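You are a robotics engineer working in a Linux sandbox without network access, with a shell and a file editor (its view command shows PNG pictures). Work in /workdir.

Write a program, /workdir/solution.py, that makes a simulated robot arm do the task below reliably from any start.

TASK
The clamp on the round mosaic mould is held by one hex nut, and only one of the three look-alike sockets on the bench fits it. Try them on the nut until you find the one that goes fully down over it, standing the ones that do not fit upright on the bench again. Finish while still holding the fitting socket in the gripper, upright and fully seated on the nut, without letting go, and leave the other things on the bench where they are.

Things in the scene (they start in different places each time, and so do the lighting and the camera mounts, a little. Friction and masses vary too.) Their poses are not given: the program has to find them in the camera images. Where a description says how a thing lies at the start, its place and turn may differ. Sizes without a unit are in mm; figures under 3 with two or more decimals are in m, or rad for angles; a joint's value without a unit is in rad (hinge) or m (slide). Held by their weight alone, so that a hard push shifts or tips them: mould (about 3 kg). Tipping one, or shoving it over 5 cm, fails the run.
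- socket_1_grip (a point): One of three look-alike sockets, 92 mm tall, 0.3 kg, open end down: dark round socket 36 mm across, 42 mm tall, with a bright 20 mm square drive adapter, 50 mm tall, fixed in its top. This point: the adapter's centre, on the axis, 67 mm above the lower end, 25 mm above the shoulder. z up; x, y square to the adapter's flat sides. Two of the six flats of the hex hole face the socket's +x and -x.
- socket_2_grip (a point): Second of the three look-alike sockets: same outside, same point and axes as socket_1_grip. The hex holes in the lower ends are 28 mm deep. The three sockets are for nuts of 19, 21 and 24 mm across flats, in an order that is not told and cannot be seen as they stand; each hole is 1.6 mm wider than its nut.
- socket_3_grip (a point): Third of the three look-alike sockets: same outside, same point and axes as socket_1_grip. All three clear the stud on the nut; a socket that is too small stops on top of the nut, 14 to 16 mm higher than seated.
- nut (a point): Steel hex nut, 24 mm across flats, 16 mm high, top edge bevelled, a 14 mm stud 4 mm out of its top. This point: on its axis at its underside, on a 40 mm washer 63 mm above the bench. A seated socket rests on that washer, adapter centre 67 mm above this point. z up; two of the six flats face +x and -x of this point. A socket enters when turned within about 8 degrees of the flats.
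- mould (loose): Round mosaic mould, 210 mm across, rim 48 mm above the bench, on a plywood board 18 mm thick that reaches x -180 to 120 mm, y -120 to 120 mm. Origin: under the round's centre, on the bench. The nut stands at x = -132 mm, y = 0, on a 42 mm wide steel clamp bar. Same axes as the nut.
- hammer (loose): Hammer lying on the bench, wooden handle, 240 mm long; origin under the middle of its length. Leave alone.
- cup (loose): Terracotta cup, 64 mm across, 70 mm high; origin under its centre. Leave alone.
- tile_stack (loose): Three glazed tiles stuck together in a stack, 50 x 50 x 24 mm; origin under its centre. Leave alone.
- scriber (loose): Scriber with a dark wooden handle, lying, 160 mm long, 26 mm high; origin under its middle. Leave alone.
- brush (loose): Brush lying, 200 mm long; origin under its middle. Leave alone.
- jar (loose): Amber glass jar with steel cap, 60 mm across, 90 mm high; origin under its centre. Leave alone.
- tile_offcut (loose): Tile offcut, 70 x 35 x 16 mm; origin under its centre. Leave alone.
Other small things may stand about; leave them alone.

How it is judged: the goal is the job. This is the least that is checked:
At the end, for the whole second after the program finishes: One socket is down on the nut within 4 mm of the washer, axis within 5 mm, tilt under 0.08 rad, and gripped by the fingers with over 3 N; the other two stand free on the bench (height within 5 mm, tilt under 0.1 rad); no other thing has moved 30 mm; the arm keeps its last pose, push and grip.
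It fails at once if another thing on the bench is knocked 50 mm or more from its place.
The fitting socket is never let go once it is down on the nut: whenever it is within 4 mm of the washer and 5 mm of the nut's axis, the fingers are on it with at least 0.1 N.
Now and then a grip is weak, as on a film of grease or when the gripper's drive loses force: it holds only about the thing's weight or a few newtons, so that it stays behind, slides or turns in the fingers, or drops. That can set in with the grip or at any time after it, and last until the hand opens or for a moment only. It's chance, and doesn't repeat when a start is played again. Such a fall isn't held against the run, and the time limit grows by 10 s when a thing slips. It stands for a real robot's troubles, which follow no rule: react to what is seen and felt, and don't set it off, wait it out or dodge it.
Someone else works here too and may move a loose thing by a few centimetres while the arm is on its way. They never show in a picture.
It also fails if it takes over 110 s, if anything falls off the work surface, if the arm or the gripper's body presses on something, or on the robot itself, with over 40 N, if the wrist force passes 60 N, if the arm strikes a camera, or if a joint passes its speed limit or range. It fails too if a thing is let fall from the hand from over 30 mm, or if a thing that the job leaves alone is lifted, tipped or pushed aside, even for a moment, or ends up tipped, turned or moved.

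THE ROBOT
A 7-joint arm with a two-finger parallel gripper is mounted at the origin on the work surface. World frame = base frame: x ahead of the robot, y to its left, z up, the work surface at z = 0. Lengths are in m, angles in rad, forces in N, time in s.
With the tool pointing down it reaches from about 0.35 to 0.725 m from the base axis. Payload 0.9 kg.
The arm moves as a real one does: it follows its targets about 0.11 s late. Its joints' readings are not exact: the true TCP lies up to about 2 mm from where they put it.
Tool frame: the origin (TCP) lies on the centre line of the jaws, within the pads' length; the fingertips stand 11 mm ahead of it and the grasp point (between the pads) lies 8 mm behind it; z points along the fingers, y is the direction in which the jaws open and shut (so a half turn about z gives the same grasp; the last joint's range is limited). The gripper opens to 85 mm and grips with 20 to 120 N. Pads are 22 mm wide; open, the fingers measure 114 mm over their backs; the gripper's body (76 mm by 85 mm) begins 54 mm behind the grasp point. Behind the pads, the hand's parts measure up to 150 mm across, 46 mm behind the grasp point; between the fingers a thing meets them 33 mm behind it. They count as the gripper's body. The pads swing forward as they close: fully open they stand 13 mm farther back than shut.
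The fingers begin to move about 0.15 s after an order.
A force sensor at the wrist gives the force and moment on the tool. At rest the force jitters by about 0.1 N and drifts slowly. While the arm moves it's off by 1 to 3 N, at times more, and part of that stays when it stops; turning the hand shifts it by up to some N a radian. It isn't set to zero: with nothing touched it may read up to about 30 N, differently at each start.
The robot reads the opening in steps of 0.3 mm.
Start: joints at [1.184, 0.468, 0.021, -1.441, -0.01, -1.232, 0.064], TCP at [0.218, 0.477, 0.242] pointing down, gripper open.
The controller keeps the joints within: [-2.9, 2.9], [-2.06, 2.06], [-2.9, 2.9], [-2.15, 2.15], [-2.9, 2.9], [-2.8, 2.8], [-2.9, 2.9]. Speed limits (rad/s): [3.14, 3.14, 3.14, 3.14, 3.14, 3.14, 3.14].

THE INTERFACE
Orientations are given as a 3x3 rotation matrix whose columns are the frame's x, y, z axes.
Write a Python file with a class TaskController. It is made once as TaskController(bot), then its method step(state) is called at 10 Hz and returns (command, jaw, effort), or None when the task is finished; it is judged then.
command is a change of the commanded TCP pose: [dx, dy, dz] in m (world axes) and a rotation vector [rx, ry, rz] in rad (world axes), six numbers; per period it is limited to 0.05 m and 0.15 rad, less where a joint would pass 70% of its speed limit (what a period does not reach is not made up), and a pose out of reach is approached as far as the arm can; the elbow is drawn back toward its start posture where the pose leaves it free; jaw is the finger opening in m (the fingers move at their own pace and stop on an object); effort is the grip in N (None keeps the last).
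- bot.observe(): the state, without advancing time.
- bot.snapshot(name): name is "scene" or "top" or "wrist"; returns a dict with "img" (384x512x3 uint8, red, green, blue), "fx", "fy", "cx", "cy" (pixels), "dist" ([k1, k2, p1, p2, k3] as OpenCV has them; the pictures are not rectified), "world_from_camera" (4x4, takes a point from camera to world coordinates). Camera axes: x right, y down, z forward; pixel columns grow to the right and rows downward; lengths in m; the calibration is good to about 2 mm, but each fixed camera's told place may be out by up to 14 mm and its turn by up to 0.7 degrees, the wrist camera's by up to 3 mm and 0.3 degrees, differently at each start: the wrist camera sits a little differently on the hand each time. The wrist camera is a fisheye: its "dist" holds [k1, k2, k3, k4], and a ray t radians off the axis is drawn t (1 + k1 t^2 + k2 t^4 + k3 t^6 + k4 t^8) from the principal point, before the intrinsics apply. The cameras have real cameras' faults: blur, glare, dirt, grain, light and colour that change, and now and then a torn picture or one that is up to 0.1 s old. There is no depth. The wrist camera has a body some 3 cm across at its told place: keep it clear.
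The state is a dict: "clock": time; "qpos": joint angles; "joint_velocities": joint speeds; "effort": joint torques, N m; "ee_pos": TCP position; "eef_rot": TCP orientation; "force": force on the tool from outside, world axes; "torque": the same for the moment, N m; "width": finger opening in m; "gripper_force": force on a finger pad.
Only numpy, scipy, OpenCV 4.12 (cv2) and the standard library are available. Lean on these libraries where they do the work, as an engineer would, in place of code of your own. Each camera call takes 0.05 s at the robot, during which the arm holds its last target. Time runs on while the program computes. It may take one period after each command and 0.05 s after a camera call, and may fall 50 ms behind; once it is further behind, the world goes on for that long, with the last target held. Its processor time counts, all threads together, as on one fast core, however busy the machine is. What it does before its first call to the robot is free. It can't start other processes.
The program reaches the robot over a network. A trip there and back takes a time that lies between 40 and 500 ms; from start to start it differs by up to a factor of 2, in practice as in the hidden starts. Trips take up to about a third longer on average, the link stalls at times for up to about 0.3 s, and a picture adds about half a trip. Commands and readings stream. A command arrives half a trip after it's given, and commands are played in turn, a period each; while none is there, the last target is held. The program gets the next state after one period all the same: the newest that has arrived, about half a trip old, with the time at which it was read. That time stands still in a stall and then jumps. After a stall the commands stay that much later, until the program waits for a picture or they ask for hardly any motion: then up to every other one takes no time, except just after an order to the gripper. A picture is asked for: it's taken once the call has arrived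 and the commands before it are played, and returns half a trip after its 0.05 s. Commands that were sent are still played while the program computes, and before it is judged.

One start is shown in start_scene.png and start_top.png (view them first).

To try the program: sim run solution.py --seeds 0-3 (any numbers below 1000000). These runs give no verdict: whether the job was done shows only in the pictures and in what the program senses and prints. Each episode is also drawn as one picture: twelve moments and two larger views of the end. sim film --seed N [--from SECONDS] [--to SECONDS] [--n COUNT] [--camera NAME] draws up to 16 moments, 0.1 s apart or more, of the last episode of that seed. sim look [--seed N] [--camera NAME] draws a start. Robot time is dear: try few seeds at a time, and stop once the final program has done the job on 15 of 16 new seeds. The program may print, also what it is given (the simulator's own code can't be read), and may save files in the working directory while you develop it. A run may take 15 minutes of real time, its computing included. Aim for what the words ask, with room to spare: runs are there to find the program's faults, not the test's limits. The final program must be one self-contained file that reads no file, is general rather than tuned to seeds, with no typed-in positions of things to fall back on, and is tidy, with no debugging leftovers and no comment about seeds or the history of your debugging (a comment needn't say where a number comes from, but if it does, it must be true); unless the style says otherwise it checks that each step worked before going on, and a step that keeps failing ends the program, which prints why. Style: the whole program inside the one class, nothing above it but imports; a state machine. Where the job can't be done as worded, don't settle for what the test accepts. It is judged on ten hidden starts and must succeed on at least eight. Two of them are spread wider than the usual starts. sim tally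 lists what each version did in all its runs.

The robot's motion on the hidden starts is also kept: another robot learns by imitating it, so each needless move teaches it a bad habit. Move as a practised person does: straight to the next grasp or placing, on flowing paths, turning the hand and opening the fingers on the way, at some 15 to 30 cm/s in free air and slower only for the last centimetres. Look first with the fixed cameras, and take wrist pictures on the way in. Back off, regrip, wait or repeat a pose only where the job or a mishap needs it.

View /workdir/start_scene.png

View /workdir/start_top.png

```bash
cd /workdir; ls -la; sim --help; sim run --help; sim look --help; sim film --help; nproc; python3 -c "import cv2,scipy,numpy;print(cv2.__version__,scipy.__version__,numpy.__version__)"; pip list 2>/dev/null
```

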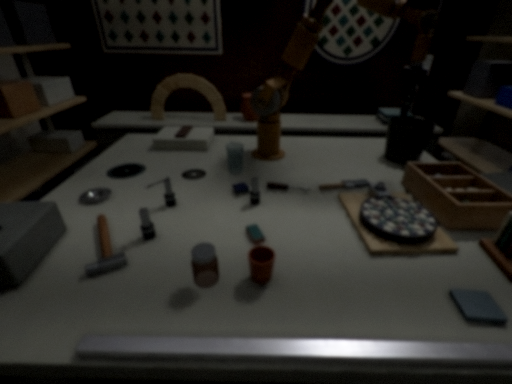

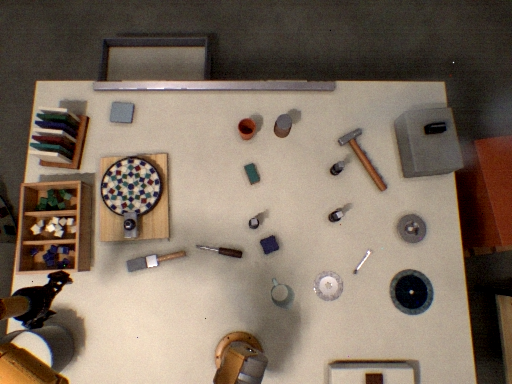

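```text
total 548
drwxr-xr-x  3 agent agent   4096 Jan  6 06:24 .
drwxr-xr-x 23 root  root    4096 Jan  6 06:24 ..
drwxr-xr-x  2 agent agent   4096 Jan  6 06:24 pics
-rw-r--r--  1 agent agent 215737 Jan  1  1970 start_scene.png
-rw-r--r--  1 agent agent 329440 Jan  1  1970 start_top.png
usage: sim [-h] {run,look,film,tally} ...

positional arguments:
  {run,look,film,tally}

options:
  -h, --help            show this help message and exit
usage: sim run [-h] [--seeds SEEDS] [--film] program

positional arguments:
  program

options:
  -h, --help     show this help message and exit
  --seeds SEEDS
  --film
usage: sim look [-h] [--seed SEED] [--camera CAMERA]

options:
  -h, --help       show this help message and exit
  --seed SEED
  --camera CAMERA
usage: sim film [-h] [--seed SEED] [--from START] [--to STOP] [--n N]
                [--camera CAMERA]

options:
  -h, --help       show this help message and exit
  --seed SEED
  --from START
  --to STOP
  --n N
  --camera CAMERA
4
4.12.0 1.16.1 2.3.5
```

```bash
cd /workdir; mkdir -p d; cat > probe.py <<'E'
import numpy as np, cv2, pickle, time, os, glob
class TaskController:
    def __init__(s,bot):
        s.bot=bot; s.n=0
    def step(s,st):
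        if s.n==0:
            out={'st':st}
            for c in ('top','scene','wrist'):
                out[c]=s.bot.snapshot(c)
                print(c,s.bot.observe()['clock'],{k:(np.round(v,4).tolist()) for k,v in out[c].items() if k!='img'})
            print(st)
            k=len(glob.glob('/workdir/d/p*.pkl'))
            pickle.dump(out,open('/workdir/d/p%02d.pkl'%k,'wb'))
        s.n+=1
        return None
E
sim run probe.py --seeds 0-1; ls pics d; sim tally
```

```text
seed 0: ran (2.25 s)
  peaks (forces smoothed over 0.04 s; joint_speed as a share of its limit): {'wrist_N': 0.06, 'joint_speed': 0.0}
  printed:
    top 0.2417 {'fx': 349.008, 'fy': 348.104, 'cx': 247.98, 'cy': 193.444, 'dist': [-0.0514, 0.0538, -0.0002, 0.0007, -0.0175], 'world_from_camera': [[-0.013, -0.9836, 0.1801, 0.3227], [-0.9999, 0.0126, -0.0033, -0.0513], [0.001, -0.1802, -0.9836, 1.2199], [0.0, 0.0, 0.0, 1.0]]}
    scene 0.5417 {'fx': 280.256, 'fy': 280.256, 'cx': 260.108, 'cy': 199.564, 'dist': [0.0, 0.0, 0.0, 0.0, 0.0], 'world_from_camera': [[-0.0182, 0.5487, -0.8358, 1.2147], [0.9998, 0.0197, -0.0089, -0.0332], [0.0116, -0.8358, -0.549, 0.5293], [0.0, 0.0, 0.0, 1.0]]}
    wrist 0.8667 {'fx': 239.92, 'fy': 239.968, 'cx': 257.996, 'cy': 200.8664, 'dist': [-0.0225, 0.001, -0.0017, -0.0], 'world_from_camera': [[0.9099, -0.3933, -0.132, 0.2685], [-0.4149, -0.8631, -0.2879, 0.5437], [-0.0007, 0.3167, -0.9485, 0.3743], [0.0, 0.0, 0.0, 1.0]]}
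    {'clock': 0.0, 'qpos': array([ 1.18437753,  0.46904204,  0.020599  , -1.44200403, -0.00968835,
           -1.23205525,  0.06444146]), 'joint_velocities': array([-0.00207063, -0.00129209, -0.00165075,  0.00524466,  0.00084096,
            0.0036891 ,  0.00054518]), 'effort': array([-8.79347146e-03, -2.14621489e+01, -9.24495313e-01,  1.05434072e+01,
           -4.79525756e-01, -4.50296729e-03,  8.57551526e-03]), 'ee_pos': array([0.21808142, 0.47722832, 0.24171498]), 'eef_rot': array([[ 4.15733618e-01,  9.09486180e-01, -6.68206780e-04],
           [ 9.09485323e-01, -4.15734146e-01, -1.25175808e-03],
           [-1.41625305e-03, -8.73263424e-05, -9.99998993e-01]]), 'force': array([  9.11374552,  17.67406295, -29.61409794]), 'torque': array([ 0.41662883, -0.53309782, -0.191555  ]), 'gripper_force': 0.0, 'width': 0.085272}
seed 1: ran (1.94 s)
  peaks (forces smoothed over 0.04 s; joint_speed as a share of its limit): {'wrist_N': 0.06, 'joint_speed': 0.0}
  printed:
    top 0.1667 {'fx': 349.008, 'fy': 348.104, 'cx': 247.98, 'cy': 193.444, 'dist': [-0.0514, 0.0538, -0.0002, 0.0007, -0.0175], 'world_from_camera': [[-0.0196, -0.9818, 0.1889, 0.2953], [-0.9998, 0.0211, 0.0061, -0.0377], [-0.0099, -0.1887, -0.982, 1.2346], [0.0, 0.0, 0.0, 1.0]]}
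    scene 0.3667 {'fx': 280.256, 'fy': 280.256, 'cx': 260.108, 'cy': 199.564, 'dist': [0.0, 0.0, 0.0, 0.0, 0.0], 'world_from_camera': [[0.0205, 0.5242, -0.8513, 1.221], [0.9997, -0.0007, 0.0237, -0.0523], [0.0118, -0.8516, -0.5241, 0.4833], [0.0, 0.0, 0.0, 1.0]]}
    wrist 0.5917 {'fx': 239.92, 'fy': 239.968, 'cx': 257.996, 'cy': 200.8664, 'dist': [-0.0225, 0.001, -0.0017, -0.0], 'world_from_camera': [[0.9099, -0.3933, -0.132, 0.2685], [-0.4149, -0.8631, -0.2879, 0.5437], [-0.0007, 0.3167, -0.9485, 0.3743], [0.0, 0.0, 0.0, 1.0]]}
    {'clock': 0.0, 'qpos': array([ 1.1844042 ,  0.46906648,  0.0205618 , -1.44203058, -0.00968082,
           -1.23198469,  0.06438873]), 'joint_velocities': array([-0.00175948, -0.00050188,  0.00240881,  0.0070854 ,  0.00110806,
            0.00207399,  0.00115478]), 'effort': array([-7.54017695e-03, -2.14528232e+01, -9.20012108e-01,  1.05545084e+01,
           -4.71218539e-01, -9.21244591e-04,  8.42949985e-03]), 'ee_pos': array([0.21808513, 0.47723417, 0.2416948 ]), 'eef_rot': array([[ 4.15693677e-01,  9.09504448e-01, -6.52869696e-04],
           [ 9.09503610e-01, -4.15694182e-01, -1.23705854e-03],
           [-1.39650438e-03, -7.95499305e-05, -9.99999022e-01]]), 'force': array([  2.67545848, -16.7369445 ,  -7.63336688]), 'torque': array([-0.17950492,  0.06289996, -0.21468879]), 'gripper_force': 0.0, 'width': 0.085272}
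2 run
d:
p00.pkl
p01.pkl

pics:
version 1, probe.py: 2 runs, on seeds 0-1; peak wrist force 0 N, highest fall 0 mm, largest shift of a thing to be left alone 0 mm
The program as it stands hasn't run.
```

```bash
cd /workdir; sim run probe.py --seeds 2-11 | grep -E "^seed|wrist 0|wrist 1" | cut -c1-30; cat > v.py <<'E'
import pickle,cv2,numpy as np,glob
P=[pickle.load(open(f,'rb')) for f in sorted(glob.glob('d/p*.pkl'))]
for c in ('top','scene','wrist'):
    ims=[p[c]['img'][...,::-1] for p in P]
    cv2.imwrite(f'd/{c}.png',np.vstack([np.hstack(ims[i:i+3]) for i in range(0,12,3)]))
E
python3 v.py; ls pics
```

View /workdir/d/top.png

View /workdir/d/scene.png

View /workdir/d/wrist.png

```text
seed 2: ran (2.02 s)
    wrist 0.6583 {'fx': 239.92
seed 3: ran (1.96 s)
    wrist 0.6 {'fx': 239.92, '
seed 4: ran (1.99 s)
    wrist 0.6333 {'fx': 239.92
seed 5: ran (2.02 s)
    wrist 0.6583 {'fx': 239.92
seed 6: ran (2.28 s)
    wrist 0.8833 {'fx': 239.92
seed 7: ran (2.09 s)
    wrist 0.7167 {'fx': 239.92
seed 8: ran (2.39 s)
    wrist 0.9917 {'fx': 239.92
seed 9: ran (2.25 s)
    wrist 0.8583 {'fx': 239.92
seed 10: ran (2.13 s)
    wrist 0.7583 {'fx': 239.92
seed 11: ran (2.27 s)
    wrist 0.8833 {'fx': 239.92
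Traceback (most recent call last):
  File "/workdir/v.py", line 5, in <module>
    cv2.imwrite(f'd/{c}.png',np.vstack([np.hstack(ims[i:i+3]) for i in range(0,12,3)]))
                             ~~~~~~~~~^^^^^^^^^^^^^^^^^^^^^^^^^^^^^^^^^^^^^^^^^^^^^^^^
ValueError: all the input array dimensions except for the concatenation axis must match exactly, but along dimension 1, the array at index 0 has size 1536 and the array at index 3 has size 1024
```

```text
The path /workdir/d/top.png does not exist. Please provide a valid path.
```

```text
The path /workdir/d/scene.png does not exist. Please provide a valid path.
```

```text
The path /workdir/d/wrist.png does not exist. Please provide a valid path.
```

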